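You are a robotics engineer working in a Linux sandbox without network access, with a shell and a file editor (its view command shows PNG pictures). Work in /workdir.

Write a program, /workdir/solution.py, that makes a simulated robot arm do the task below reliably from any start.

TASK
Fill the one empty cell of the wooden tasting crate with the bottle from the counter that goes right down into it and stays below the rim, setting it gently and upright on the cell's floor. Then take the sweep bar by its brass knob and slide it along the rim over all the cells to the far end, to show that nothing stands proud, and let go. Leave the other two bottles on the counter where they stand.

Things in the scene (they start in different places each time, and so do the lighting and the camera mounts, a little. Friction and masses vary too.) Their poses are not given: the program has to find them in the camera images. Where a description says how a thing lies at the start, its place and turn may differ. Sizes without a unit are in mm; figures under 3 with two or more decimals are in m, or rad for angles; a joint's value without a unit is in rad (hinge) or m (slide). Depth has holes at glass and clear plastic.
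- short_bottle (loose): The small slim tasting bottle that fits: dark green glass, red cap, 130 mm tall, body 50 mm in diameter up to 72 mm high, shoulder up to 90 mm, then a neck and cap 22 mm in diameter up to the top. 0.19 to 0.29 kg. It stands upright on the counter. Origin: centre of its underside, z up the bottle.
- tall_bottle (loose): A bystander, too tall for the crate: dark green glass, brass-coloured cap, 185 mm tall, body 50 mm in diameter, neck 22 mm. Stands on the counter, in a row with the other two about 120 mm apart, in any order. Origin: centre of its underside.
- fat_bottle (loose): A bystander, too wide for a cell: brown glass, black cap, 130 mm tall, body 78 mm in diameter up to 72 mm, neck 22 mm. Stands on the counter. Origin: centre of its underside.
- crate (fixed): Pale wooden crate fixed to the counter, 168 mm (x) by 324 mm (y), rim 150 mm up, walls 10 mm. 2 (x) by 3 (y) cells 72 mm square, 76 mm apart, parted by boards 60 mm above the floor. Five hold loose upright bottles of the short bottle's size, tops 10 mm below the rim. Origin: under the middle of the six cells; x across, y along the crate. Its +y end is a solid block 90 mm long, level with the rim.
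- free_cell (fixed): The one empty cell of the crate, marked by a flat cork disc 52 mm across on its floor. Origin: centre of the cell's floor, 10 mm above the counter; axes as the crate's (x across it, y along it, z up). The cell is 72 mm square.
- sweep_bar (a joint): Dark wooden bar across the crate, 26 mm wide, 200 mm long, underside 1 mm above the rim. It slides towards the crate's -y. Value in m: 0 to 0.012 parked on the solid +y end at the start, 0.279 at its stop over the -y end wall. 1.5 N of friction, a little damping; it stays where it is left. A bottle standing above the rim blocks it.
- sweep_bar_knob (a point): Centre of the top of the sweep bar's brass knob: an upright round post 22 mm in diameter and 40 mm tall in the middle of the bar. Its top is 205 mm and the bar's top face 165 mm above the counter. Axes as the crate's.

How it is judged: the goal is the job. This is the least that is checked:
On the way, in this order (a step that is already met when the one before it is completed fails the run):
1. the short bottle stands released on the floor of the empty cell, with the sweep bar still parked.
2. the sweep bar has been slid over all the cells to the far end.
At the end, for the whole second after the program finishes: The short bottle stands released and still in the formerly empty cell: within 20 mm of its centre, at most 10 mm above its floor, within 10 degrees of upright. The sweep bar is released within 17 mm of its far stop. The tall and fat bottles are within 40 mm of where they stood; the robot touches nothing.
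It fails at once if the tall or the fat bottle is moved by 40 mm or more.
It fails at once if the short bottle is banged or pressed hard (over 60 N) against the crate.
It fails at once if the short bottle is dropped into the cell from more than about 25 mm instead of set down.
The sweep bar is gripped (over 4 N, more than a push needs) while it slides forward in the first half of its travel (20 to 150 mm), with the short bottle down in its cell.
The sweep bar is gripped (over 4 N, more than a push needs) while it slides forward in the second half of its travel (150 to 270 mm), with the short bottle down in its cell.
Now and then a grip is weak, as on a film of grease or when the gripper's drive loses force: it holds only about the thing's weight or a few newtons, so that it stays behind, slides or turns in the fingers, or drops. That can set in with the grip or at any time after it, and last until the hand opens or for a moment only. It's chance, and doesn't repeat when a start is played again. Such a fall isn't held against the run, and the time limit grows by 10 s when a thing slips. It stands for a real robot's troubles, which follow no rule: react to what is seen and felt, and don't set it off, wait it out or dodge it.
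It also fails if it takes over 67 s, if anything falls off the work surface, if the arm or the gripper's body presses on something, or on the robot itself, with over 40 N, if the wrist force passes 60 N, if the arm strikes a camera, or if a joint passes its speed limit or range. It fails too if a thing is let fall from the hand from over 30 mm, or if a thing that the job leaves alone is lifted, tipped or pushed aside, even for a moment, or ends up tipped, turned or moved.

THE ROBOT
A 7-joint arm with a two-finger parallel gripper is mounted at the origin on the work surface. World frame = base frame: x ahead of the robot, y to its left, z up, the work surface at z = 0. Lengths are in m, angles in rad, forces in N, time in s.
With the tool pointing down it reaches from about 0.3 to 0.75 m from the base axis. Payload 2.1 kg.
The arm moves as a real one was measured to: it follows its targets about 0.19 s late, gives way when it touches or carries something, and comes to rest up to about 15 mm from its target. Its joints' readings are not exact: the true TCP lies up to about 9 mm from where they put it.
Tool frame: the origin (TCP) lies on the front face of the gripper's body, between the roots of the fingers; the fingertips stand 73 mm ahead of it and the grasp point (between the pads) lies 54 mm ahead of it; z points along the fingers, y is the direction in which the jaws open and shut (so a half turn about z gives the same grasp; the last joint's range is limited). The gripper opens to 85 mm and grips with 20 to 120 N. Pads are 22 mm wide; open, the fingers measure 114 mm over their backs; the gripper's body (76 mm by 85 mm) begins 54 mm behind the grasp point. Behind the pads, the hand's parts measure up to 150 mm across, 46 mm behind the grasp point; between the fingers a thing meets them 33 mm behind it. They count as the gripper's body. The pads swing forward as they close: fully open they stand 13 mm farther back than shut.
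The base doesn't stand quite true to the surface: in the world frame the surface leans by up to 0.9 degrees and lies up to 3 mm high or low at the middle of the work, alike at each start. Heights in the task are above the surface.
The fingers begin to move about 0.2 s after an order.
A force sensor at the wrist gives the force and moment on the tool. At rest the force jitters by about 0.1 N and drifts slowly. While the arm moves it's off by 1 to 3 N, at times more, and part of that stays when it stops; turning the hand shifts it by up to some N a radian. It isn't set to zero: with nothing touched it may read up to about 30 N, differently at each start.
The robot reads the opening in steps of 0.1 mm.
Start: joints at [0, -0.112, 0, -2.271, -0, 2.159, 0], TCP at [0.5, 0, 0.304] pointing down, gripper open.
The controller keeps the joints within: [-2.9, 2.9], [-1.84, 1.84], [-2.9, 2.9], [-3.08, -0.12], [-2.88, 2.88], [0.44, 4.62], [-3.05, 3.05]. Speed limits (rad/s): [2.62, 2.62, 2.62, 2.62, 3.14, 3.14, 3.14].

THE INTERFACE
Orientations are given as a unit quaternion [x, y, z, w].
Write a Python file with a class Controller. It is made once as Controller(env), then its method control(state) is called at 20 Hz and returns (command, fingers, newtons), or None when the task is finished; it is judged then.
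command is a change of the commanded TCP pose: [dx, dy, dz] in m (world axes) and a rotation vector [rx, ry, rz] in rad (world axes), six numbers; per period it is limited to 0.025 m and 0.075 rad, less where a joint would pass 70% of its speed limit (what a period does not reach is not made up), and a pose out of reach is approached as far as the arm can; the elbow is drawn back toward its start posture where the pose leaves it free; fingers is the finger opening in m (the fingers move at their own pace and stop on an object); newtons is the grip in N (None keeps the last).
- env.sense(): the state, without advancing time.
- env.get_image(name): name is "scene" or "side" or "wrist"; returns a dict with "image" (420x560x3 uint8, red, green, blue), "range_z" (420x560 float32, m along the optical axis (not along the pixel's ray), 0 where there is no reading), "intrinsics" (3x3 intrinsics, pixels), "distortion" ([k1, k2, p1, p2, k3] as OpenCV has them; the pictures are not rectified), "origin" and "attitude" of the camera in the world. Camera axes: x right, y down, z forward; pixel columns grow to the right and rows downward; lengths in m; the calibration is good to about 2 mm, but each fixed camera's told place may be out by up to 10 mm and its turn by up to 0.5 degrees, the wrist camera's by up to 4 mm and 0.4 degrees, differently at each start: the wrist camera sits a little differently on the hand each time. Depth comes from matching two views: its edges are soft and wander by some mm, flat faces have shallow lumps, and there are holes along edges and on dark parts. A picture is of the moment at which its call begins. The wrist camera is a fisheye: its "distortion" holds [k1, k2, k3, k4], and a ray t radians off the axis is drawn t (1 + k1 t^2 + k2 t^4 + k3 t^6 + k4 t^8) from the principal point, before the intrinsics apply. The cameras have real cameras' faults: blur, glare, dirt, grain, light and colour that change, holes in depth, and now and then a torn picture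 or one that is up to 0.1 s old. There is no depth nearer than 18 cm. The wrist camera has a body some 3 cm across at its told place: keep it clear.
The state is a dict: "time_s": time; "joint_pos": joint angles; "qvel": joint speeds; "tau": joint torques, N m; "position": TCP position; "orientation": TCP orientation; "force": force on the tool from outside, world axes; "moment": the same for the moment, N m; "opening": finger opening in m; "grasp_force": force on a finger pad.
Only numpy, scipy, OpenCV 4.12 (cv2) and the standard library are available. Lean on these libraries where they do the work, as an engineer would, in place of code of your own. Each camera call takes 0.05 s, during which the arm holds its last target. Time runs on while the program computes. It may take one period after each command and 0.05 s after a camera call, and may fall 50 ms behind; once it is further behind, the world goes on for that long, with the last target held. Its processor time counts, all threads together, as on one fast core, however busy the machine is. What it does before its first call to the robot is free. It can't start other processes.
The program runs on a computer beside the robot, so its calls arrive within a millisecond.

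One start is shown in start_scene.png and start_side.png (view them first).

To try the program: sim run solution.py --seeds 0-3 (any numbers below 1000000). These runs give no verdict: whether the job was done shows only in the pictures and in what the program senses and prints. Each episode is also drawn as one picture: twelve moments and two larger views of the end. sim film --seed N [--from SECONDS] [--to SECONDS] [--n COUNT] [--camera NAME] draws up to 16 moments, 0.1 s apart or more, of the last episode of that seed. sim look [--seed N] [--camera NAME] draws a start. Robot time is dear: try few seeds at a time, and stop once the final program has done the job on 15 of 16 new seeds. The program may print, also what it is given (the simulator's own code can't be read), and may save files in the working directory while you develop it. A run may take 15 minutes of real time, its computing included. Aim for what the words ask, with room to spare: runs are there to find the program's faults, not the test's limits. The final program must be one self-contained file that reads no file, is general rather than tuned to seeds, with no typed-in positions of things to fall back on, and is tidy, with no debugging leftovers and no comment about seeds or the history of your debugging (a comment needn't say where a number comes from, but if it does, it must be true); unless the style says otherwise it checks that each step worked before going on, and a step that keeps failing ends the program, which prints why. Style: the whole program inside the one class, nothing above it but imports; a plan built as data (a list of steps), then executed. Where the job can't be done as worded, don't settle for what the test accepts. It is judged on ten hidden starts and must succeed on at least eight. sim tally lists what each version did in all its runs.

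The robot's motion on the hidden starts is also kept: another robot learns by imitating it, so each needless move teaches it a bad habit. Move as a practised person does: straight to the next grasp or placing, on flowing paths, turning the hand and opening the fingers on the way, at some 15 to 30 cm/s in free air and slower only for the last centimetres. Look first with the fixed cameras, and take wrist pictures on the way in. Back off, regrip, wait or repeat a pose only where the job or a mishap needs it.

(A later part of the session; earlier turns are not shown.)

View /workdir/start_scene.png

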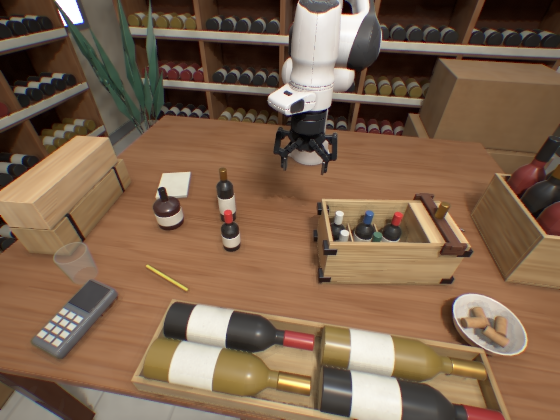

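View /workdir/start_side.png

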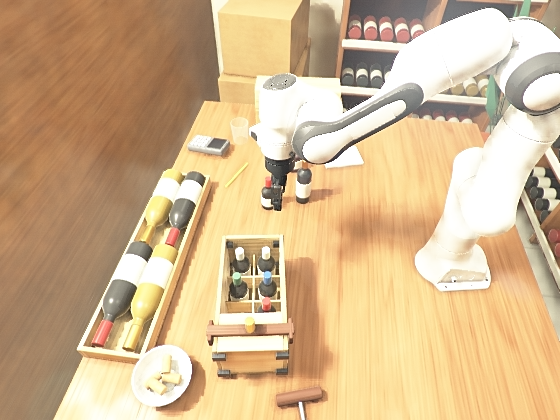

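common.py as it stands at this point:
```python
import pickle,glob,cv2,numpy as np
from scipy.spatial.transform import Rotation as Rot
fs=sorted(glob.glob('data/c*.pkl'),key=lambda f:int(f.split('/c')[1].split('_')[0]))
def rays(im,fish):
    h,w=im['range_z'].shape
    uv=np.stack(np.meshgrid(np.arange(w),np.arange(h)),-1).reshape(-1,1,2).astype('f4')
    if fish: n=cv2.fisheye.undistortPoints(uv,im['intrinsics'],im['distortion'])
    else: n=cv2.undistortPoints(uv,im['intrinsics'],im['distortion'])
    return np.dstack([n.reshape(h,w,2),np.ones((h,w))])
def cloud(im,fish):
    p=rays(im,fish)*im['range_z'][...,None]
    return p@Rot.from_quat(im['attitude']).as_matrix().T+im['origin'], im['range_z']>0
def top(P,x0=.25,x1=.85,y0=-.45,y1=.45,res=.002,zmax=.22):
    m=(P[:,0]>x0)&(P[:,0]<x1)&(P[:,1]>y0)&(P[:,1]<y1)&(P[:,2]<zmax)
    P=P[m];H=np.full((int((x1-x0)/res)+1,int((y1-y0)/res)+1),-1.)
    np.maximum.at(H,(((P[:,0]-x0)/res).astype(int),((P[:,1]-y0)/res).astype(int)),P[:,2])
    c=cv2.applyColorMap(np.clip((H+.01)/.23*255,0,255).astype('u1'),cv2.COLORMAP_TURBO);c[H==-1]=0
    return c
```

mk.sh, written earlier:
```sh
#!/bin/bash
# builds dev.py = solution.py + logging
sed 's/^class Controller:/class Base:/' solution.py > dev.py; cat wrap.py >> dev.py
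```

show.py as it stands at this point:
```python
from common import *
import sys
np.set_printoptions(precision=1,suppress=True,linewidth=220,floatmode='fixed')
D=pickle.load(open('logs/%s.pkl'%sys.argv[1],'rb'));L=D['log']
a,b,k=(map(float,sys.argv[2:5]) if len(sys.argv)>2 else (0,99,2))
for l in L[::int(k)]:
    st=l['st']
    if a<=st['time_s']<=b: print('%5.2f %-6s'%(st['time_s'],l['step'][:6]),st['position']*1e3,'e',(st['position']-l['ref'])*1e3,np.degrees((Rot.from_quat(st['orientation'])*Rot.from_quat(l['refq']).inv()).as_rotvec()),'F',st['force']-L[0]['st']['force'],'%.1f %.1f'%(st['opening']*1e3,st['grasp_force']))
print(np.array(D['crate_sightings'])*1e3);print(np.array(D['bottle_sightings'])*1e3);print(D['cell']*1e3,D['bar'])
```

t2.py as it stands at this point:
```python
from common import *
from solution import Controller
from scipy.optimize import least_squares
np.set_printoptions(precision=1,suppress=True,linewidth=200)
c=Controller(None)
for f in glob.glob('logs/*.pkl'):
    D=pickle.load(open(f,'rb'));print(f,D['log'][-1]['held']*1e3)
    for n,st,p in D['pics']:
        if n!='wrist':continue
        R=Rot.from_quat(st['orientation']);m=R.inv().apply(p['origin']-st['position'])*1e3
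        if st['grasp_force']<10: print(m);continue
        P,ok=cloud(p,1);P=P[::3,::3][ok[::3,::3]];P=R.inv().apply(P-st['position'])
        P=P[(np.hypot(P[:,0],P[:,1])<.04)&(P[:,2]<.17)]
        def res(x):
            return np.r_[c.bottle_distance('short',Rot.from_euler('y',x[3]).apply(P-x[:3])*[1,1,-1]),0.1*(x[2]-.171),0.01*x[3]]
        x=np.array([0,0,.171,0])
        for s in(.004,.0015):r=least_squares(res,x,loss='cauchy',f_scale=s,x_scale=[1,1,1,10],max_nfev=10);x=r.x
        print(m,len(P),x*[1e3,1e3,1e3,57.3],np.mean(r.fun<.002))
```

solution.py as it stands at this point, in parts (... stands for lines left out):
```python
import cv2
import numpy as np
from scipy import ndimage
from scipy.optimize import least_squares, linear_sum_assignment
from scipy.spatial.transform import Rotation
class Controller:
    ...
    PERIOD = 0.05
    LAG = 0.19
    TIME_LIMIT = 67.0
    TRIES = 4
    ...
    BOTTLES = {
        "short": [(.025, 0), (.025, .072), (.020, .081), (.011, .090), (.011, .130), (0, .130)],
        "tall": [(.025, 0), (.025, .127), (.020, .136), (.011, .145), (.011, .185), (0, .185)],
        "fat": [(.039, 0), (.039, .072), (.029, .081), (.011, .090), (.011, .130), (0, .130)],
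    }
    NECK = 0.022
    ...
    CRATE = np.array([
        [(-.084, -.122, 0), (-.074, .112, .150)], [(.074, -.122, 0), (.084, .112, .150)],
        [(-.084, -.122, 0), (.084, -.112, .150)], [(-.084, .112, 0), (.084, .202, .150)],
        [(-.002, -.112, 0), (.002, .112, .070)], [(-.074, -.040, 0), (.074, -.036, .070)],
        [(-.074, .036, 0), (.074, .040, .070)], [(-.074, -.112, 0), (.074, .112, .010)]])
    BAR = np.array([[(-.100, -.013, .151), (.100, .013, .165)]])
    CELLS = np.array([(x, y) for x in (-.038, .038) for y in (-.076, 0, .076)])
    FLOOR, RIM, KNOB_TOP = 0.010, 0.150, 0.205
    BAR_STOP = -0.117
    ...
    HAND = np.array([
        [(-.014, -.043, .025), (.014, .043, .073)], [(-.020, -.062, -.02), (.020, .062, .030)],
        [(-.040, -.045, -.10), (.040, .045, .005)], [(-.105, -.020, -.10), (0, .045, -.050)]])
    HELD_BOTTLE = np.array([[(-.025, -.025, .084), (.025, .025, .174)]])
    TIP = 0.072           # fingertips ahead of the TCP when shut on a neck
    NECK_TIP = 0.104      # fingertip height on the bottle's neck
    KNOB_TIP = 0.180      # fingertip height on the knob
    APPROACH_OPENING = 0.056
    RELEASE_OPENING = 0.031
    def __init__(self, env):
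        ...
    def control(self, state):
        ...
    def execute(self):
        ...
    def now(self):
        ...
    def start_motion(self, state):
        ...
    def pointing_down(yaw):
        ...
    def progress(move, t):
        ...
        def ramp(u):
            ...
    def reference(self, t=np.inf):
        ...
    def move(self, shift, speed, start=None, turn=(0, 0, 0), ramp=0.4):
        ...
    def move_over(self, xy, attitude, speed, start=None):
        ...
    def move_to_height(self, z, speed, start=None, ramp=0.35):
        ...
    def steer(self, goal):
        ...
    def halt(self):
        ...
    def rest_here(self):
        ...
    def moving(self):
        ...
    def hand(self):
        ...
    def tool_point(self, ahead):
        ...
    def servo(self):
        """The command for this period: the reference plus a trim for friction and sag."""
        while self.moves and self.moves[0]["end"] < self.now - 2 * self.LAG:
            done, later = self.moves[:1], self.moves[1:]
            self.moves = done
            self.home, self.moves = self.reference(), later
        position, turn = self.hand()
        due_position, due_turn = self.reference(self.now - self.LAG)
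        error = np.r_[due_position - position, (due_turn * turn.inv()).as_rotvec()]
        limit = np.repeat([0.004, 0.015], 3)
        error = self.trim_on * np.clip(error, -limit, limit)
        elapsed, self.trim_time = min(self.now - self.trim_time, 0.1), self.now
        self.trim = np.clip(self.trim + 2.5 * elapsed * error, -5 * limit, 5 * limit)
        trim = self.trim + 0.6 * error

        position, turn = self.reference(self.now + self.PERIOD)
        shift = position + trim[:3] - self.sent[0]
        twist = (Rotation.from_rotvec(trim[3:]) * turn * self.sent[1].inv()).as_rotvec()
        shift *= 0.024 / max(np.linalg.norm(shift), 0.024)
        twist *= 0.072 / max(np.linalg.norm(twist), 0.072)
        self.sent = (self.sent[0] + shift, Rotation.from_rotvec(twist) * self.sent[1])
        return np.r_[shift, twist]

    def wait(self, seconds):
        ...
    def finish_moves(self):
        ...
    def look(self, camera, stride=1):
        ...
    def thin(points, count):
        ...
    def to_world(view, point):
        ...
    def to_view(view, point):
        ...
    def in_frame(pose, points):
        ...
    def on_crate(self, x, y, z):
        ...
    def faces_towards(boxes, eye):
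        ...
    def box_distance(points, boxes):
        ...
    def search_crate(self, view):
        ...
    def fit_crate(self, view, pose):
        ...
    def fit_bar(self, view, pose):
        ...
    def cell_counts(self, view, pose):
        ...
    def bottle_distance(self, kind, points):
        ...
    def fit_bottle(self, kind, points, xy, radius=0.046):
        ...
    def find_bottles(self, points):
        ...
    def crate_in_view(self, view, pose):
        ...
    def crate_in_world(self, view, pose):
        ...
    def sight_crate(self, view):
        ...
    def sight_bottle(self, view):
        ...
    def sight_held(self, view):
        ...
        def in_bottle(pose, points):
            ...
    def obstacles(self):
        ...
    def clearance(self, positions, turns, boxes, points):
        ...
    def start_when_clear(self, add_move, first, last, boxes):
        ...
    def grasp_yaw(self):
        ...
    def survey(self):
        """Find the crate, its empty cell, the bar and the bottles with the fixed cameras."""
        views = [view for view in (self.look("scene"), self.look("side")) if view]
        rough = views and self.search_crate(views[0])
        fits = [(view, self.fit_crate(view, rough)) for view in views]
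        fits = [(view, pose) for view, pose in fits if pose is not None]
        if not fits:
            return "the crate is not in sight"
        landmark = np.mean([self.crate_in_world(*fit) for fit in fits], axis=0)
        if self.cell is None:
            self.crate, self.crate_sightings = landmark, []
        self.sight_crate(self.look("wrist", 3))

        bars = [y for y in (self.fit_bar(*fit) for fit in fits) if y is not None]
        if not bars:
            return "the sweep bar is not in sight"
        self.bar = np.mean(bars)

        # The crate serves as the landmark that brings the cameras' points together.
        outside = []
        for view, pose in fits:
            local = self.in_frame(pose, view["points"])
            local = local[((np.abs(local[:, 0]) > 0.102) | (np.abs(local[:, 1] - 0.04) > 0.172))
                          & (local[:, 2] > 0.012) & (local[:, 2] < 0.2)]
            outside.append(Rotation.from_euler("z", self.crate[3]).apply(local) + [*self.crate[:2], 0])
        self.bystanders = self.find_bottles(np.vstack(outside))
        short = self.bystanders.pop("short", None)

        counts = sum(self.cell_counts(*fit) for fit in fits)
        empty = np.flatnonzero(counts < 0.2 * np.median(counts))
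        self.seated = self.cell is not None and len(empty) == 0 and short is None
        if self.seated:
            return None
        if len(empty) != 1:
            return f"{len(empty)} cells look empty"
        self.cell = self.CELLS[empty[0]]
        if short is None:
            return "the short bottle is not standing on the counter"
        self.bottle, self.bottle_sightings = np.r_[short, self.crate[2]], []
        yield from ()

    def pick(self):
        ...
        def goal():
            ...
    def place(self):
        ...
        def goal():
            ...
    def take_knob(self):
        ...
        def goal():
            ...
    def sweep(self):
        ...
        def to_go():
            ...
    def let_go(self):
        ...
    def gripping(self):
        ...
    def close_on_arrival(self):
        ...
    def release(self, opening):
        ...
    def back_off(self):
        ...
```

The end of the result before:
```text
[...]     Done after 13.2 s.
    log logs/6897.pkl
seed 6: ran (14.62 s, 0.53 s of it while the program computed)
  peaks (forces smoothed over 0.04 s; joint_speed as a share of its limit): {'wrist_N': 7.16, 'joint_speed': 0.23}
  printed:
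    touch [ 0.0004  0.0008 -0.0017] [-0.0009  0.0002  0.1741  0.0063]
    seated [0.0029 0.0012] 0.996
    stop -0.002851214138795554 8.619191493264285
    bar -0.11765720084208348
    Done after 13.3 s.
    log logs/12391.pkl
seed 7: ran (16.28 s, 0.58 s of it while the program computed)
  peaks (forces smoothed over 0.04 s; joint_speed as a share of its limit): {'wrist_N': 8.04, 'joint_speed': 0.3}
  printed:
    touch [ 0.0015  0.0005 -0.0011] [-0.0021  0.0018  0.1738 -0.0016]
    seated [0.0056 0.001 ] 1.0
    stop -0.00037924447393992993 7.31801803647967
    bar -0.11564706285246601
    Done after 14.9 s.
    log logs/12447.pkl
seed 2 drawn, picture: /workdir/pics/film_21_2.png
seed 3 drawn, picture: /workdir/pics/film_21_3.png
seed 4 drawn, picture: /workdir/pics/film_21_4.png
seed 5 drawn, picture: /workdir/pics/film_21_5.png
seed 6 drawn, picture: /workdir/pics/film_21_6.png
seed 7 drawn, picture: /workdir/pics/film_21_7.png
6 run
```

```bash
cd /workdir; python3 show.py 12447 0 99 2; sim tally; sim film --seed 7 --from 6.5 --to 10 --n 8 --camera wrist
```

```text
 0.00 pick   [499.9  -0.0 301.7] e [0.0 0.0 0.0] [0.0 0.0 0.0] F [0.0 0.0 0.0] 85.4 0.0
 0.76 pick   [499.9   0.0 301.7] e [0.1 0.8 0.0] [-0.0 -0.0 -0.0] F [-0.0  0.1  0.0] 85.4 0.0
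 0.86 pick   [499.8  -2.1 301.6] e [ 1.1  5.7 -0.1] [ 0.0  0.0 -0.1] F [-0.1  2.5  0.1] 85.4 0.0
 0.96 pick   [499.0 -17.1 300.9] e [ 2.9  7.6 -0.8] [ 0.1  0.1 -0.2] F [0.4 1.8 0.3] 73.1 0.0
 1.06 pick   [496.5 -45.0 299.9] e [ 4.2  4.4 -1.8] [ 0.3  0.2 -0.4] F [0.4 0.4 0.1] 59.0 0.0
 1.16 pick   [492.0 -78.1 299.4] e [ 3.7 -2.1 -2.3] [ 0.3  0.3 -0.6] F [ 1.4  0.1 -0.9] 56.1 0.0
 1.26 pick   [ 485.9 -109.9  299.3] e [ 1.7 -7.1 -2.4] [ 0.3  0.3 -0.7] F [ 0.5 -0.5  0.5] 56.1 0.0
 1.36 pick   [ 479.2 -136.4  299.5] e [-1.0 -7.0 -2.2] [ 0.3  0.3 -0.6] F [-1.1 -1.1 -0.4] 56.1 0.0
 1.46 pick   [ 472.4 -159.0  299.8] e [-3.6 -2.8 -1.9] [ 0.4  0.3 -0.3] F [ 1.2  0.3 -0.0] 56.1 0.0
 1.56 pick   [ 466.4 -180.7  301.6] e [-5.6  2.1 -0.1] [ 0.4  0.0 -0.1] F [-0.0 -0.7  0.1] 56.1 0.0
 1.66 pick   [ 461.6 -204.3  304.5] e [-6.3  5.2  2.8] [ 0.3 -0.4 -0.0] F [-1.5  0.3  0.9] 56.1 0.0
 1.76 pick   [ 457.6 -231.3  306.5] e [-6.2  4.9  4.8] [ 0.0 -0.7  0.0] F [ 0.7 -1.2  1.2] 56.1 0.0
 1.86 pick   [ 453.7 -260.5  306.0] e [-6.1  2.4  4.3] [-0.4 -0.6  0.0] F [-1.0 -1.0  0.5] 56.1 0.0
 2.01 pick   [ 448.3 -302.6  301.7] e [-5.3  0.4  0.7] [-1.0 -0.1  0.0] F [ 0.9 -0.9  0.1] 56.1 0.0
 2.16 pick   [ 443.7 -334.8  291.2] e [-4.0  4.3 -0.3] [-0.5  0.3  0.1] F [ 0.4 -1.2 -0.5] 56.1 0.0
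 2.26 pick   [ 439.9 -349.7  280.2] e [-1.2  3.1  2.4] [-0.0  0.6  0.0] F [-0.9 -0.5  0.5] 56.1 0.0
 2.41 pick   [ 437.8 -362.4  259.2] e [ 1.5 -4.9  2.4] [0.1 0.6 0.1] F [-0.1  0.4  0.1] 56.1 0.0
 2.56 pick   [ 438.2 -363.5  236.7] e [ 2.7 -6.0 -0.6] [-0.2  0.5  0.2] F [-0.7 -0.3  0.1] 56.1 0.0
 2.66 pick   [ 437.8 -360.0  222.7] e [ 2.8 -2.5 -1.6] [-0.2  0.5  0.2] F [-0.4  0.0  0.3] 56.1 0.0
 2.76 pick   [ 436.8 -356.9  209.8] e [ 2.3  0.6 -1.5] [-0.0  0.4  0.2] F [ 0.8 -0.0 -0.3] 56.1 0.0
 2.86 pick   [ 435.0 -355.8  198.0] e [ 1.3  1.7 -0.3] [0.0 0.2 0.2] F [ 0.0  0.5 -0.4] 56.1 0.0
 2.96 pick   [ 433.0 -356.8  187.7] e [-0.1  0.7  1.2] [0.0 0.2 0.1] F [-0.3 -0.1 -0.7] 56.1 0.0
 3.06 pick   [ 431.8 -358.4  180.3] e [-1.2 -0.9  0.8] [0.0 0.3 0.1] F [ 0.1 -0.2 -0.6] 56.1 0.0
 3.16 pick   [ 431.8 -359.1  176.2] e [-1.2 -1.6 -1.4] [0.0 0.3 0.0] F [-0.2 -0.3 -0.6] 56.1 0.0
 3.26 pick   [ 432.8 -358.4  175.1] e [-0.3 -0.9 -2.4] [0.1 0.2 0.1] F [-0.1 -0.3 -0.2] 50.1 0.0
 3.36 pick   [ 434.0 -357.5  175.0] e [ 0.9  0.0 -2.5] [0.1 0.1 0.2] F [-0.0  0.1  0.1] 35.3 0.0
 3.46 place  [ 434.5 -356.9  174.9] e [ 1.4  0.6 -2.6] [ 0.2 -0.0  0.3] F [-1.3  3.0  9.1] 20.6 43.7
 3.56 place  [ 434.6 -356.8  175.1] e [ 1.6  0.7 -2.5] [ 0.2 -0.1  0.3] F [-0.2  0.7  0.7] 19.9 58.6
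 3.66 place  [ 434.4 -357.2  175.2] e [ 1.3  0.3 -2.4] [ 0.3 -0.2  0.2] F [-0.1  0.8 -1.1] 19.9 58.6
 3.76 place  [ 434.2 -357.7  175.8] e [ 1.1 -0.2 -3.7] [ 0.3 -0.3  0.1] F [-0.5  0.1 -3.4] 19.9 58.6
 3.91 place  [ 435.4 -359.4  185.4] e [  2.3  -1.9 -12.8] [ 0.1 -0.8  0.1] F [-0.6 -0.9 -4.0] 19.9 58.7
 4.06 place  [ 436.5 -359.1  214.4] e [  3.4  -1.6 -17.2] [ 0.3 -0.5  0.4] F [ 0.9  0.6 -4.2] 19.9 58.7
 4.16 place  [ 437.6 -357.3  241.0] e [  4.4  -1.4 -13.6] [ 0.3 -0.6  0.4] F [-1.2 -2.7 -2.9] 19.9 58.7
 4.31 place  [ 438.8 -344.1  282.7] e [ 3.4 -4.0 -6.4] [ 0.2 -0.7  0.1] F [-0.0 -0.7 -1.8] 19.9 58.7
 4.46 place  [ 440.9 -315.4  319.2] e [ 1.1 -7.9 -4.4] [ 0.5 -0.4 -0.0] F [ 0.1  0.2 -3.0] 19.9 58.7
 4.56 place  [ 445.1 -290.1  342.9] e [ 2.1 -6.3 -3.7] [ 0.4 -0.3  0.2] F [-0.1 -0.6 -2.2] 19.9 58.7
 4.71 place  [ 451.3 -247.2  375.7] e [ 3.5  0.9 -1.2] [ 0.3 -0.3  0.4] F [ 0.7 -0.0 -1.0] 19.9 58.7
 4.86 place  [ 456.0 -208.2  396.1] e [3.4 4.2 8.0] [-0.1 -0.4  0.3] F [-0.2  1.4 -2.0] 19.9 58.7
 4.96 place  [ 457.8 -186.9  398.8] e [ 2.0  1.7 10.4] [-0.4 -0.3  0.2] F [-0.2  0.0 -0.6] 19.9 58.7
 5.11 place  [ 459.4 -155.8  391.9] e [-1.2 -2.8  3.6] [-0.5  0.6  0.2] F [ 0.0  0.1 -3.0] 19.9 58.6
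 5.26 place  [ 463.7 -121.0  386.2] e [-1.7 -3.7 -2.2] [-0.5  1.3  0.1] F [ 0.7  0.5 -2.5] 19.9 58.6
 5.36 place  [467.4 -95.6 385.5] e [-1.2 -2.1 -2.9] [-0.4  1.3  0.2] F [ 0.3 -1.8 -4.3] 19.9 58.7
 5.51 place  [473.0 -55.7 388.9] e [-0.4  2.1  0.5] [-0.4  0.9  0.2] F [ 0.0  1.1 -1.4] 19.9 58.7
 5.66 place  [475.7 -19.6 391.2] e [-2.5  2.5  2.8] [-0.4  0.5  0.1] F [-0.0  0.9 -3.4] 19.9 58.7
 5.76 place  [476.8   1.5 390.9] e [-4.6 -0.2  2.6] [-0.5  0.4  0.1] F [-0.6 -0.7 -2.6] 19.9 58.7
 5.91 place  [478.3  34.8 389.5] e [-7.9 -2.5  1.1] [-0.6 -0.0 -0.0] F [-0.6 -0.0 -3.1] 19.9 58.7
 6.06 place  [480.9  70.5 388.0] e [-10.1  -2.5  -0.4] [-0.6 -0.2 -0.1] F [-0.2  1.1 -3.6] 19.9 58.7
 6.16 place  [483.9  94.8 387.9] e [-10.3  -2.0  -0.5] [-0.5 -0.2  0.0] F [-0.1 -0.2 -2.8] 19.9 58.7
 6.31 place  [490.2 132.8 388.9] e [-8.8  0.3  0.5] [-0.0 -0.4 -0.0] F [-0.4  0.0 -2.4] 19.9 58.7
 6.46 place  [497.0 169.8 389.3] e [-6.9  1.6  0.9] [ 0.8 -0.4 -0.2] F [ 0.3  0.9 -2.8] 19.9 58.7
 6.56 place  [502.1 192.5 389.2] e [-6.3 -0.3  0.2] [ 0.9 -0.5 -0.2] F [-0.7 -0.2 -2.4] 19.9 58.7
 6.71 place  [511.0 226.6 388.6] e [-3.6 -1.0 -0.9] [ 0.6 -0.8 -0.0] F [-0.1  0.9 -3.1] 19.9 58.7
 6.86 place  [517.3 250.3 387.0] e [-1.5  2.6 -2.3] [ 0.5 -0.3  0.1] F [ 0.4  1.2 -2.1] 19.9 58.7
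 6.96 place  [521.1 257.1 384.2] e [ 1.0  6.2 -1.8] [0.5 0.0 0.0] F [-0.4  1.1 -1.2] 19.9 58.7
 7.11 place  [523.4 254.5 372.8] e [2.2 3.6 3.5] [ 0.1  1.0 -0.2] F [-0.2  0.4 -1.9] 19.9 58.7
 7.26 place  [526.8 250.7 353.0] e [4.6 0.0 6.5] [ 0.1  0.8 -0.4] F [ 0.7 -0.1 -2.1] 19.9 58.7
 7.36 place  [526.6 249.9 335.6] e [ 3.7 -0.7  4.4] [ 0.1  0.6 -0.3] F [ 0.9  0.4 -2.3] 19.9 58.7
 7.51 place  [523.8 251.2 308.0] e [ 0.3  0.8 -0.6] [0.0 0.6 0.0] F [-0.8 -0.3 -3.1] 19.9 58.7
 7.66 place  [522.3 252.3 284.7] e [-1.5  1.8 -1.2] [-0.1  0.4  0.1] F [ 0.1  1.1 -3.6] 19.9 58.7
 7.76 place  [522.6 251.6 271.7] e [-1.3  1.2  0.8] [-0.1  0.3  0.0] F [-0.1  0.5 -2.6] 19.9 58.7
 7.86 place  [523.9 250.1 257.9] e [-0.1 -0.2  2.1] [-0.0  0.1 -0.1] F [ 0.5  0.3 -1.9] 19.9 58.7
 7.96 place  [524.5 248.8 242.3] e [ 0.8 -1.5  1.6] [ 0.0  0.0 -0.1] F [ 0.2 -0.4 -2.0] 19.9 58.7
 8.06 place  [524.0 248.6 225.8] e [ 0.5 -1.7  0.2] [-0.0  0.1 -0.1] F [-0.8  0.2 -2.1] 19.9 58.7
 8.16 place  [523.0 249.5 210.4] e [-0.5 -0.8 -1.2] [-0.0  0.2 -0.1] F [-0.3  0.3 -3.6] 19.9 58.7
 8.26 place  [522.3 250.8 198.5] e [-1.2  0.5 -1.8] [-0.0  0.3 -0.0] F [-0.1 -0.2 -3.1] 19.9 58.7
 8.36 place  [522.5 251.6 191.6] e [-0.9  1.3 -2.6] [-0.0  0.3  0.0] F [ 0.3  0.1 -4.1] 19.9 58.7
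 8.46 place  [523.6 251.4 188.6] e [ 0.1  1.0 -2.0] [-0.0  0.2 -0.0] F [ 0.1  0.4 -2.9] 19.9 58.7
 8.56 place  [524.6 250.8 187.4] e [1.2 0.4 0.4] [-0.0 -0.1 -0.1] F [ 0.1  0.2 -1.5] 19.9 58.8
 8.66 place  [525.0 250.9 187.3] e [ 0.0  0.2 -0.0] [-0.1 -0.2 -0.1] F [-2.1 -0.5  5.7] 19.9 59.3
 8.76 place  [524.9 251.2 187.5] e [-0.1  0.5  0.1] [-0.2 -0.3 -0.0] F [-1.4 -0.1  1.4] 19.9 59.2
 8.86 take k [524.8 251.3 187.3] e [-0.1  0.5 -0.0] [-0.3 -0.3  0.0] F [-0.3  0.1 -0.0] 25.8 0.0
 8.96 take k [525.4 250.8 187.4] e [ 0.4  0.1 -0.0] [-0.4 -0.4 -0.0] F [ 0.1  0.4 -0.0] 31.0 0.0
 9.06 take k [525.9 250.1 187.3] e [ 1.0 -0.7 -0.0] [-0.5 -0.5 -0.1] F [-0.2  0.3 -0.3] 31.0 0.0
 9.16 take k [527.1 249.9 188.7] e [ 2.2 -0.9 -0.4] [-0.5 -0.7 -0.1] F [ 0.4  0.1 -1.0] 31.0 0.0
 9.26 take k [529.2 250.8 194.6] e [ 4.3  0.0 -3.1] [-0.3 -1.1 -0.3] F [ 0.1  0.0 -2.3] 31.0 0.0
 9.36 take k [529.9 251.7 207.5] e [ 5.0  0.9 -6.9] [-0.2 -1.1 -0.5] F [-0.2  0.2 -1.4] 31.0 0.0
 9.46 take k [529.8 252.3 227.9] e [ 4.9  1.5 -6.5] [-0.2 -0.9 -0.5] F [-0.5 -0.5 -1.8] 31.0 0.0
 9.56 take k [529.3 254.2 252.6] e [ 4.2  1.8 -1.7] [-0.3 -0.8 -0.4] F [0.5 0.3 0.4] 31.0 0.0
 9.71 take k [527.7 265.9 288.1] e [ 0.9 -2.3  4.7] [-0.1 -1.0  0.2] F [-0.2 -0.3  0.9] 31.0 0.0
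 9.86 take k [525.9 292.5 308.6] e [-4.3 -8.4  8.7] [ 0.2 -1.2  0.7] F [0.4 0.9 1.5] 36.9 0.0
 9.96 take k [524.7 315.7 312.4] e [-8.0 -9.1 10.8] [ 0.4 -1.0  0.6] F [-0.5 -1.7  1.2] 51.7 0.0
10.11 take k [527.3 356.1 309.9] e [-9.1 -4.4  8.3] [ 0.9 -0.1  0.2] F [-0.1  0.7 -0.1] 56.1 0.0
10.26 take k [533.0 390.4 303.7] e [-6.7 -1.6  2.1] [0.7 0.4 0.2] F [ 0.1  1.9 -0.3] 56.1 0.0
10.36 take k [536.7 405.8 299.2] e [-4.4  2.4 -2.3] [0.5 0.4 0.2] F [-0.6  1.2 -0.4] 56.1 0.0
10.46 take k [540.2 413.0 294.2] e [-1.6  6.2 -4.8] [0.4 0.4 0.2] F [0.2 1.3 0.3] 56.1 0.0
10.56 take k [543.0 412.2 288.7] e [ 0.3  5.2 -3.3] [ 0.2  0.6 -0.0] F [-0.0  0.7  1.1] 56.1 0.0
10.66 take k [545.4 408.4 283.0] e [2.0 1.3 1.5] [-0.2  0.9 -0.4] F [-0.1  0.4  0.7] 56.1 0.0
10.76 take k [547.1 406.2 276.2] e [ 3.6 -0.8  5.6] [-0.4  0.9 -0.6] F [-0.1 -0.3  0.6] 56.1 0.0
10.86 take k [547.1 406.6 267.3] e [ 3.6 -0.4  5.6] [-0.3  0.7 -0.6] F [-0.1 -0.0  0.7] 56.1 0.0
10.96 take k [545.2 408.2 258.9] e [1.7 1.2 1.6] [-0.2  0.6 -0.3] F [ 0.2  0.4 -1.2] 56.1 0.0
11.06 take k [543.1 409.5 254.1] e [-0.4  2.5 -2.4] [-0.3  0.5 -0.1] F [-0.4  0.5 -0.6] 56.1 0.0
11.16 take k [542.8 409.8 253.1] e [-0.6  2.8 -3.3] [-0.4  0.4 -0.1] F [-0.3  0.2 -0.2] 50.1 0.0
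11.26 take k [544.2 408.9 253.5] e [ 0.7  1.9 -3.0] [-0.4  0.2 -0.2] F [-0.3  0.0  0.2] 35.3 0.0
11.36 sweep  [545.5 407.6 254.2] e [0.0 0.0 0.0] [-0.4  0.0 -0.4] F [-3.4 -1.5  3.1] 20.9 42.3
11.46 sweep  [545.4 407.6 254.1] e [-0.1 -0.0 -0.0] [-0.5 -0.0 -0.3] F [-1.0 -0.9  0.8] 20.9 40.9
11.56 sweep  [545.4 407.7 254.1] e [-0.1  0.0 -0.0] [-0.5 -0.1 -0.3] F [-1.9 -0.4  1.7] 20.9 41.1
11.66 sweep  [545.4 407.6 254.2] e [-0.2  1.1 -0.0] [-0.6 -0.1 -0.3] F [-2.8  1.5  1.1] 20.9 41.1
11.76 sweep  [545.8 405.7 254.1] e [-0.5  5.1 -0.0] [-0.6 -0.0 -0.2] F [-4.1  2.2  2.1] 20.9 41.2
11.86 sweep  [546.5 398.3 254.1] e [-1.0  9.8 -0.1] [-0.6  0.1 -0.2] F [-5.1  3.0  2.1] 20.9 41.2
11.96 sweep  [547.6 385.3 254.0] e [-1.5 13.2 -0.1] [-0.7  0.2 -0.2] F [-5.0  3.4  1.8] 20.9 41.4
12.06 sweep  [549.1 368.3 253.9] e [-1.8 13.1 -0.2] [-0.8  0.4 -0.2] F [-5.9  2.7  0.9] 20.9 41.4
12.16 sweep  [550.6 349.2 253.8] e [-2.0 10.9 -0.4] [-0.8  0.5 -0.3] F [-5.9  2.6  1.5] 20.9 41.5
12.26 sweep  [552.1 329.8 253.7] e [-2.2  8.4 -0.5] [-0.9  0.6 -0.3] F [-5.8  2.1  1.3] 20.9 41.5
12.36 sweep  [553.5 310.8 253.5] e [-2.5  6.3 -0.6] [-0.9  0.6 -0.3] F [-5.2  1.7  0.8] 20.9 41.5
12.46 sweep  [554.9 292.4 253.4] e [-2.9  4.8 -0.7] [-0.9  0.6 -0.3] F [-5.5  1.8  1.1] 20.9 41.5
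12.56 sweep  [556.2 274.2 253.3] e [-3.4  3.5 -0.9] [-0.9  0.6 -0.3] F [-5.3  1.6  0.3] 20.9 41.5
12.66 sweep  [557.5 256.1 253.2] e [-3.8  2.3 -1.0] [-0.9  0.6 -0.3] F [-4.8  3.0  0.0] 20.9 41.5
12.76 sweep  [558.8 237.9 253.1] e [-4.2  1.1 -1.1] [-0.9  0.6 -0.3] F [-4.5  2.1  0.6] 20.9 41.5
12.86 sweep  [560.1 219.8 253.0] e [-4.6 -0.1 -1.2] [-0.9  0.6 -0.3] F [-4.6  2.6  0.5] 20.9 41.5
12.96 sweep  [561.4 201.9 252.9] e [-5.0 -1.1 -1.3] [-0.9  0.6 -0.3] F [-4.7  2.7  0.9] 20.9 41.5
13.06 sweep  [562.7 184.3 252.7] e [-5.5 -1.8 -1.4] [-0.9  0.7 -0.3] F [-4.3  1.4  0.7] 20.9 41.5
13.16 sweep  [563.9 167.5 252.6] e [-6.0 -1.8 -1.5] [-0.9  0.7 -0.4] F [-4.1  1.7 -0.0] 20.9 41.4
13.26 sweep  [564.9 152.7 252.6] e [-6.4 -2.3 -1.6] [-0.9  0.7 -0.4] F [-2.8  1.7 -0.4] 20.9 41.4
13.36 sweep  [565.7 141.3 252.5] e [-6.8 -2.5 -1.7] [-0.9  0.6 -0.4] F [-2.7  0.7 -0.3] 20.9 41.3
13.46 sweep  [566.0 135.8 252.4] e [-7.2 -1.5 -1.7] [-0.7  0.6 -0.4] F [-1.8  1.5 -0.0] 20.9 41.0
13.56 sweep  [565.9 135.6 252.5] e [-7.6  2.3 -1.7] [-0.6  0.5 -0.3] F [-2.5  4.5 -0.2] 20.9 40.8
13.66 sweep  [565.9 135.5 252.5] e [-8.1  6.1 -1.7] [-0.5  0.4 -0.2] F [-2.8  6.3 -0.3] 20.9 40.7
13.76 let go [565.9 135.2 252.5] e [ 0.0 -0.1  0.0] [-0.4  0.4 -0.2] F [-2.8  7.6 -0.5] 20.9 40.6
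13.86 let go [565.6 135.4 252.4] e [-0.3  0.1 -0.1] [-0.3  0.3 -0.1] F [0.1 2.8 0.3] 20.9 40.6
13.96 let go [564.8 135.0 251.8] e [-1.1 -0.3 -0.6] [-0.3  0.1 -0.2] F [-0.1  0.4 -0.1] 26.7 0.0
14.06 let go [563.1 133.1 250.8] e [-2.8 -2.3 -1.6] [-0.3  0.3 -0.3] F [-0.3 -0.0 -0.2] 35.9 0.0
14.16 let go [562.9 131.5 251.3] e [-3.0 -3.8 -1.1] [-0.3  0.2 -0.4] F [-0.2 -0.0 -0.2] 36.1 0.0
14.26 let go [563.3 131.3 253.6] e [-2.6 -4.1 -0.3] [-0.2  0.0 -0.4] F [-0.6 -0.1 -0.4] 36.1 0.0
14.36 let go [564.4 131.8 259.3] e [-1.5 -3.5 -2.0] [-0.1 -0.5 -0.4] F [-0.1 -0.5 -1.2] 36.1 0.0
14.46 let go [565.5 132.8 270.3] e [-0.4 -2.5 -5.1] [ 0.1 -0.9 -0.3] F [-0.3 -0.4 -1.4] 36.1 0.0
14.56 let go [565.4 133.8 286.4] e [-0.5 -1.5 -5.8] [ 0.1 -0.8 -0.2] F [ 0.2  0.8 -1.2] 36.1 0.0
14.66 let go [565.2 134.5 303.4] e [-0.6 -0.8 -2.0] [ 0.2 -0.7 -0.1] F [-0.6  0.6  0.3] 36.1 0.0
14.76 let go [564.9 134.8 315.3] e [-0.9 -0.6  3.7] [ 0.2 -0.8 -0.1] F [0.0 0.4 1.3] 36.1 0.0
14.86 let go [564.5 134.7 319.2] e [-1.4 -0.7  6.8] [ 0.2 -0.8 -0.1] F [0.0 0.0 1.3] 36.1 0.0
[[549.0 251.4   4.9 103.0]
 [552.9 252.6   5.6 104.7]
 [554.6 252.6   5.6 103.1]
 [556.2 252.5   5.3 102.5]
 [557.6 252.1   5.1 102.9]
 [558.0 252.1   4.7  99.9]
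 [557.8 252.1   4.5 103.7]
 [557.4 252.0   4.6 102.9]
 [557.2 252.0   4.6 102.6]
 [556.7 251.8   4.6 102.8]
 [557.6 252.0   4.6 104.4]
 [559.3 252.2   4.5 101.8]
 [560.7 252.4   4.3 100.4]]
[[ 436.6 -357.5    1.5]
 [ 434.5 -357.5    1.6]
 [ 433.1 -357.4    1.5]
 [ 432.4 -357.6    1.5]]
[-38.0   0.0] 0.1556523449245416
version 1, cap.py: 12 runs, on seeds 0-11; peak wrist force 0 N, highest fall 0 mm, largest shift of a thing to be left alone 0 mm
version 2, dyn.py: 1 runs, on seeds 0; peak wrist force 1 N, highest fall 0 mm, largest shift of a thing to be left alone 0 mm
version 3, dev.py: 2 runs, on seeds 0-1; peak wrist force 12 N, highest fall 0 mm, largest shift of a thing to be left alone 0 mm
version 4, dev.py: 6 runs, on seeds 2-7; peak wrist force 8 N, highest fall 0 mm, largest shift of a thing to be left alone 0 mm
The program as it stands hasn't run.
picture: /workdir/pics/part_0_7.png
```

```bash
cd /workdir; sed -i 's/trim = self.trim + 0.6 \* error/trim = self.trim + 0.3 * error/; s/        yield from ()/        yield True/' solution.py; ./mk.sh; sim run dev.py --seeds 8-15 | grep -v drawn
```

```text
seed 8: ran (14.57 s, 0.62 s of it while the program computed)
  peaks (forces smoothed over 0.04 s; joint_speed as a share of its limit): {'wrist_N': 6.46, 'joint_speed': 0.24}
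  printed:
    touch [ 0.0005  0.0001 -0.0006] [-1.000e-04  1.200e-03  1.736e-01 -8.000e-04]
    seated [-0.0032  0.001 ] 0.9966777408637874
    stop 0.0007588482678355567 11.380744176483311
    bar -0.11545150241991092
    Done after 13.2 s.
    log logs/19426.pkl
seed 9: ran (14.03 s, 0.68 s of it while the program computed)
  peaks (forces smoothed over 0.04 s; joint_speed as a share of its limit): {'wrist_N': 5.55, 'joint_speed': 0.34}
  printed:
    touch [ 0.0006  0.     -0.0009] [ 0.0003 -0.0011  0.1741 -0.007 ]
    seated [-0.0003 -0.0009] 0.9965753424657534
    stop -0.0014844869196701136 7.846934920149024
    bar -0.11433630102849832
    Done after 12.6 s.
    log logs/19427.pkl
seed 10: ran (15.24 s, 0.59 s of it while the program computed)
  peaks (forces smoothed over 0.04 s; joint_speed as a share of its limit): {'wrist_N': 6.5, 'joint_speed': 0.21}
  printed:
    touch [ 0.      0.0004 -0.0005] [-0.0015  0.0031  0.1749 -0.0019]
    seated [ 0.0032 -0.001 ] 1.0
    stop 0.001185188508214378 12.37790175018583
    bar -0.11602135647405612
    Done after 13.9 s.
    log logs/19428.pkl
seed 11: stopped at 19.90 s: the program stopped with an error, or used up its computing time (19.9 s, 1.1 s of it while the program computed)
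  peaks (forces smoothed over 0.04 s; joint_speed as a share of its limit): {'wrist_N': 8.41, 'joint_speed': 0.36}
  printed:
    Traceback (most recent call last):
      File "/workdir/dev.py", line 708, in control
        pickle.dump(dict(log=s.log,pics=s.env.pics,**{k:getattr(s,k,None) for k in('crate_sightings','bottle_sightings','cell','bar')}),open('/workdir/'+f,'wb'))
        ~~~~~~~~~~~^^^^^^^^^^^^^^^^^^^^^^^^^^^^^^^^^^^^^^^^^^^^^^^^^^^^^^^^^^^^^^^^^^^^^^^^^^^^^^^^^^^^^^^^^^^^^^^^^^^^^^^^^^^^^^^^^^^^^^^^^^^^^^^^^^^^^^^^^^^^^^
    OSError: [Errno 27] File too large
    4.7 s, place: the bottle slipped from the fingers
    touch [ 0.0005  0.0005 -0.0022] [-0.0002 -0.0003  0.174  -0.0004]
    seated [0.0041 0.0017] 0.99581589958159
    stop -0.0029195476564045837 7.4740619606869485
    bar -0.1180542386715694
    Done after 19.9 s.
    log logs/19430.pkl
seed 12: ran (14.24 s, 0.64 s of it while the program computed)
  peaks (forces smoothed over 0.04 s; joint_speed as a share of its limit): {'wrist_N': 7.94, 'joint_speed': 0.28}
  printed:
    touch [ 0.0005  0.0001 -0.    ] [-0.0009  0.0006  0.1747 -0.0003]
    seated [-0.0002 -0.002 ] 1.0
    stop 0.0007514057134452051 7.073789845139146
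    bar -0.11596013380841606
    Done after 12.8 s.
    log logs/24405.pkl
seed 13: ran (15.45 s, 0.6 s of it while the program computed)
  peaks (forces smoothed over 0.04 s; joint_speed as a share of its limit): {'wrist_N': 6.32, 'joint_speed': 0.28}
  printed:
    touch [ 0.0003 -0.0006 -0.0006] [-0.0028 -0.0003  0.1737 -0.0073]
    seated [-0.0004  0.0006] 1.0
    stop -0.0027086595644032073 10.409360045910738
    bar -0.11821513421675107
    Done after 14.1 s.
    log logs/24470.pkl
seed 14: ran (14.57 s, 0.57 s of it while the program computed)
  peaks (forces smoothed over 0.04 s; joint_speed as a share of its limit): {'wrist_N': 8.09, 'joint_speed': 0.3}
  printed:
    touch [ 0.      0.0001 -0.0003] [-0.0019  0.0003  0.1745 -0.0018]
    seated [-0.0013  0.0015] 1.0
    stop -0.0014281675534753868 7.5099646895713
    bar -0.1155229978974028
    Done after 13.2 s.
    log logs/24541.pkl
seed 15: ran (15.44 s, 0.54 s of it while the program computed)
  peaks (forces smoothed over 0.04 s; joint_speed as a share of its limit): {'wrist_N': 8.82, 'joint_speed': 0.32}
  printed:
    touch [-0.0002  0.0003  0.0002] [-0.0027  0.0031  0.1741 -0.0186]
    seated [-0.0002 -0.0002] 0.9955156950672646
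    stop 0.0042108849676445945 9.597107702530772
    bar -0.11715629309511612
    Done after 14.1 s.
    log logs/29353.pkl
8 run
```

```bash
cd /workdir; ls -la logs | tail -5; rm logs/19430.pkl; sim film --seed 11 --from 3.4 --to 6.4 --n 16 --camera scene; sim tally | tail -3
```

```text
-rw-r--r-- 1 agent agent 28237669 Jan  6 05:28 3706.pkl
-rw-r--r-- 1 agent agent 44684810 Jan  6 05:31 6890.pkl
-rw-r--r-- 1 agent agent 43036315 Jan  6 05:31 6891.pkl
-rw-r--r-- 1 agent agent 46334792 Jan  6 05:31 6894.pkl
-rw-r--r-- 1 agent agent 43031282 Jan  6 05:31 6897.pkl
picture: /workdir/pics/part_1_11.png
version 4, dev.py: 6 runs, on seeds 2-7; peak wrist force 8 N, highest fall 0 mm, largest shift of a thing to be left alone 0 mm
version 5, dev.py: 8 runs, on seeds 8-15; peak wrist force 9 N, highest fall 0 mm, largest shift of a thing to be left alone 0 mm
The program as it stands hasn't run.
```

View /workdir/pics/part_1_11.png

```bash
cd /workdir; python3 - <<'E'
s=open('wrap.py').read()
s=s.replace("pics=s.env.pics,","pics=[(n,st,dict(p,image=cv2.imencode('.jpg',p['image'])[1],range_z=cv2.imencode('.png',(np.clip(p['range_z'],0,6)*1e4).astype('u2'))[1])) for n,st,p in s.env.pics],")
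open('wrap.py','w').write(s)
s=open('common.py').read()
s+='''
def load(n):
    D=pickle.load(open('logs/%s.pkl'%n,'rb'))
    for _,_,p in D['pics']:
        if p['image'].ndim<3: p['image']=cv2.imdecode(p['image'],1);p['range_z']=cv2.imdecode(p['range_z'],-1).astype('f4')/1e4
    return D
'''
open('common.py','w').write(s)
s=open('pics.py').read().replace("pickle.load(open('logs/%s.pkl'%sys.argv[1],'rb'))","load(sys.argv[1])");open('pics.py','w').write(s)
s=open('show.py').read().replace("st['grasp_force']))","st['grasp_force']),'' if l['held'] is None else l['held']*[1e3,1e3,1e3,57.3])");open('show.py','w').write(s)
E
cat > scan.py <<'E'
from common import *
for f in sorted(glob.glob('logs/*.pkl')):
    L=pickle.load(open(f,'rb'))['log']
    H=np.array([l['held'] for l in L if l['step']=='place' and l['held'] is not None])
    g=[l['st']['grasp_force'] for l in L if l['step']=='place'][1:-3];k=[l['st']['grasp_force'] for l in L if l['step']=='sweep'][1:]
    if len(g) and len(k): print(f,(np.ptp(H,axis=0)*1e3).round(1),round(min(g),1),round(min(k),1))
E
python3 scan.py
```

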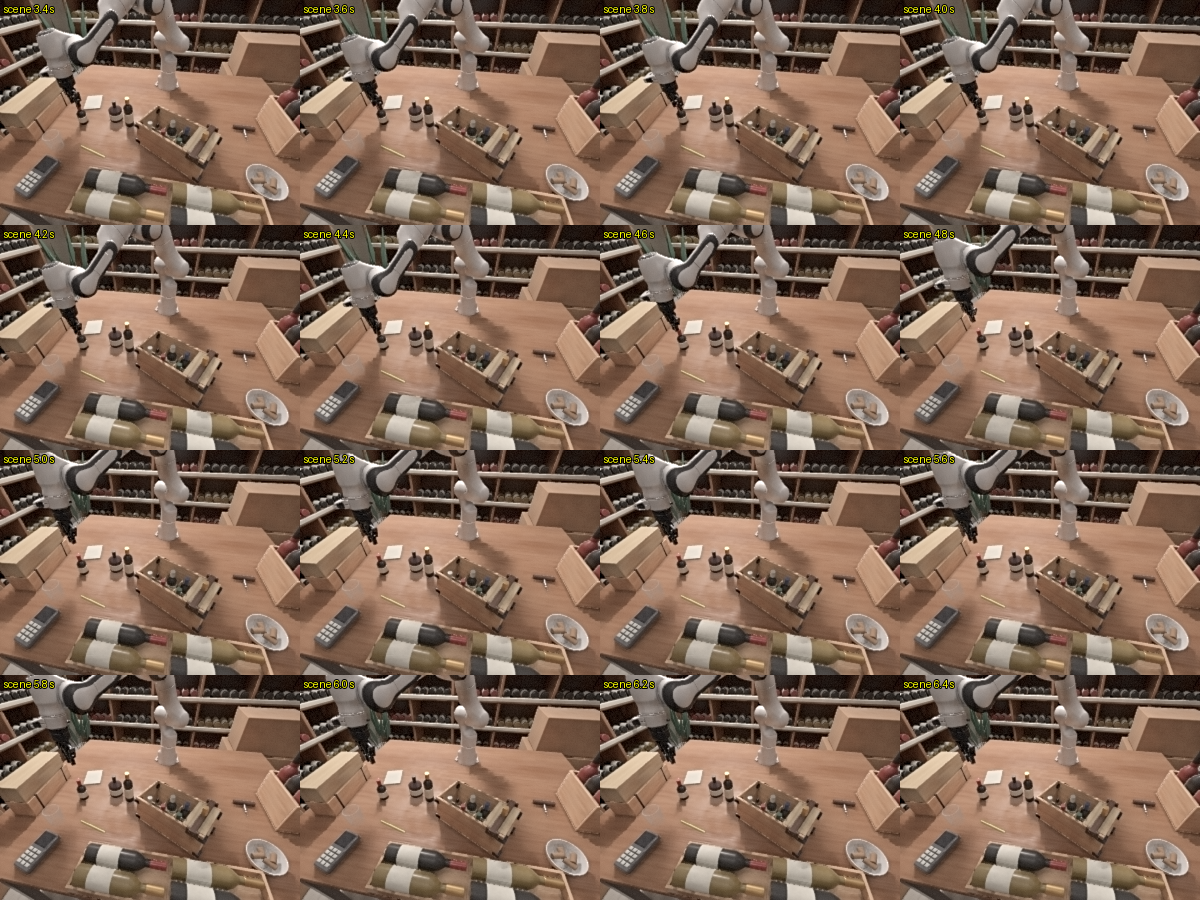

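```text
logs/12391.pkl [0.4 0.6 1.  7.5] 58.6 39.9
logs/12447.pkl [0.8 0.9 0.9 9. ] 58.6 40.6
logs/19426.pkl [1.  2.1 0.9 7.7] 58.5 40.4
logs/19427.pkl [ 0.6  0.5  1.5 13.7] 58.6 40.1
logs/19428.pkl [1.  1.9 0.7 8.4] 58.5 40.4
logs/24405.pkl [0.5 2.  1.1 7.2] 58.5 40.4
logs/24470.pkl [ 0.6  1.6  0.5 13.3] 58.5 41.2
logs/24541.pkl [0.6 0.8 0.8 4.5] 58.6 40.1
logs/29353.pkl [ 1.1  3.4  0.6 18.9] 58.4 40.2
logs/3705.pkl [0. 0. 0.] 58.5 39.4
logs/3706.pkl [0. 0. 0.] 58.6 39.3
logs/6890.pkl [0.3 2.  0.4 6. ] 58.6 40.8
logs/6891.pkl [ 0.9  1.6  0.6 20.1] 58.6 40.3
logs/6894.pkl [0.3 0.4 1.2 8. ] 58.6 41.1
logs/6897.pkl [0.7 0.6 1.3 8. ] 58.6 41.6
```

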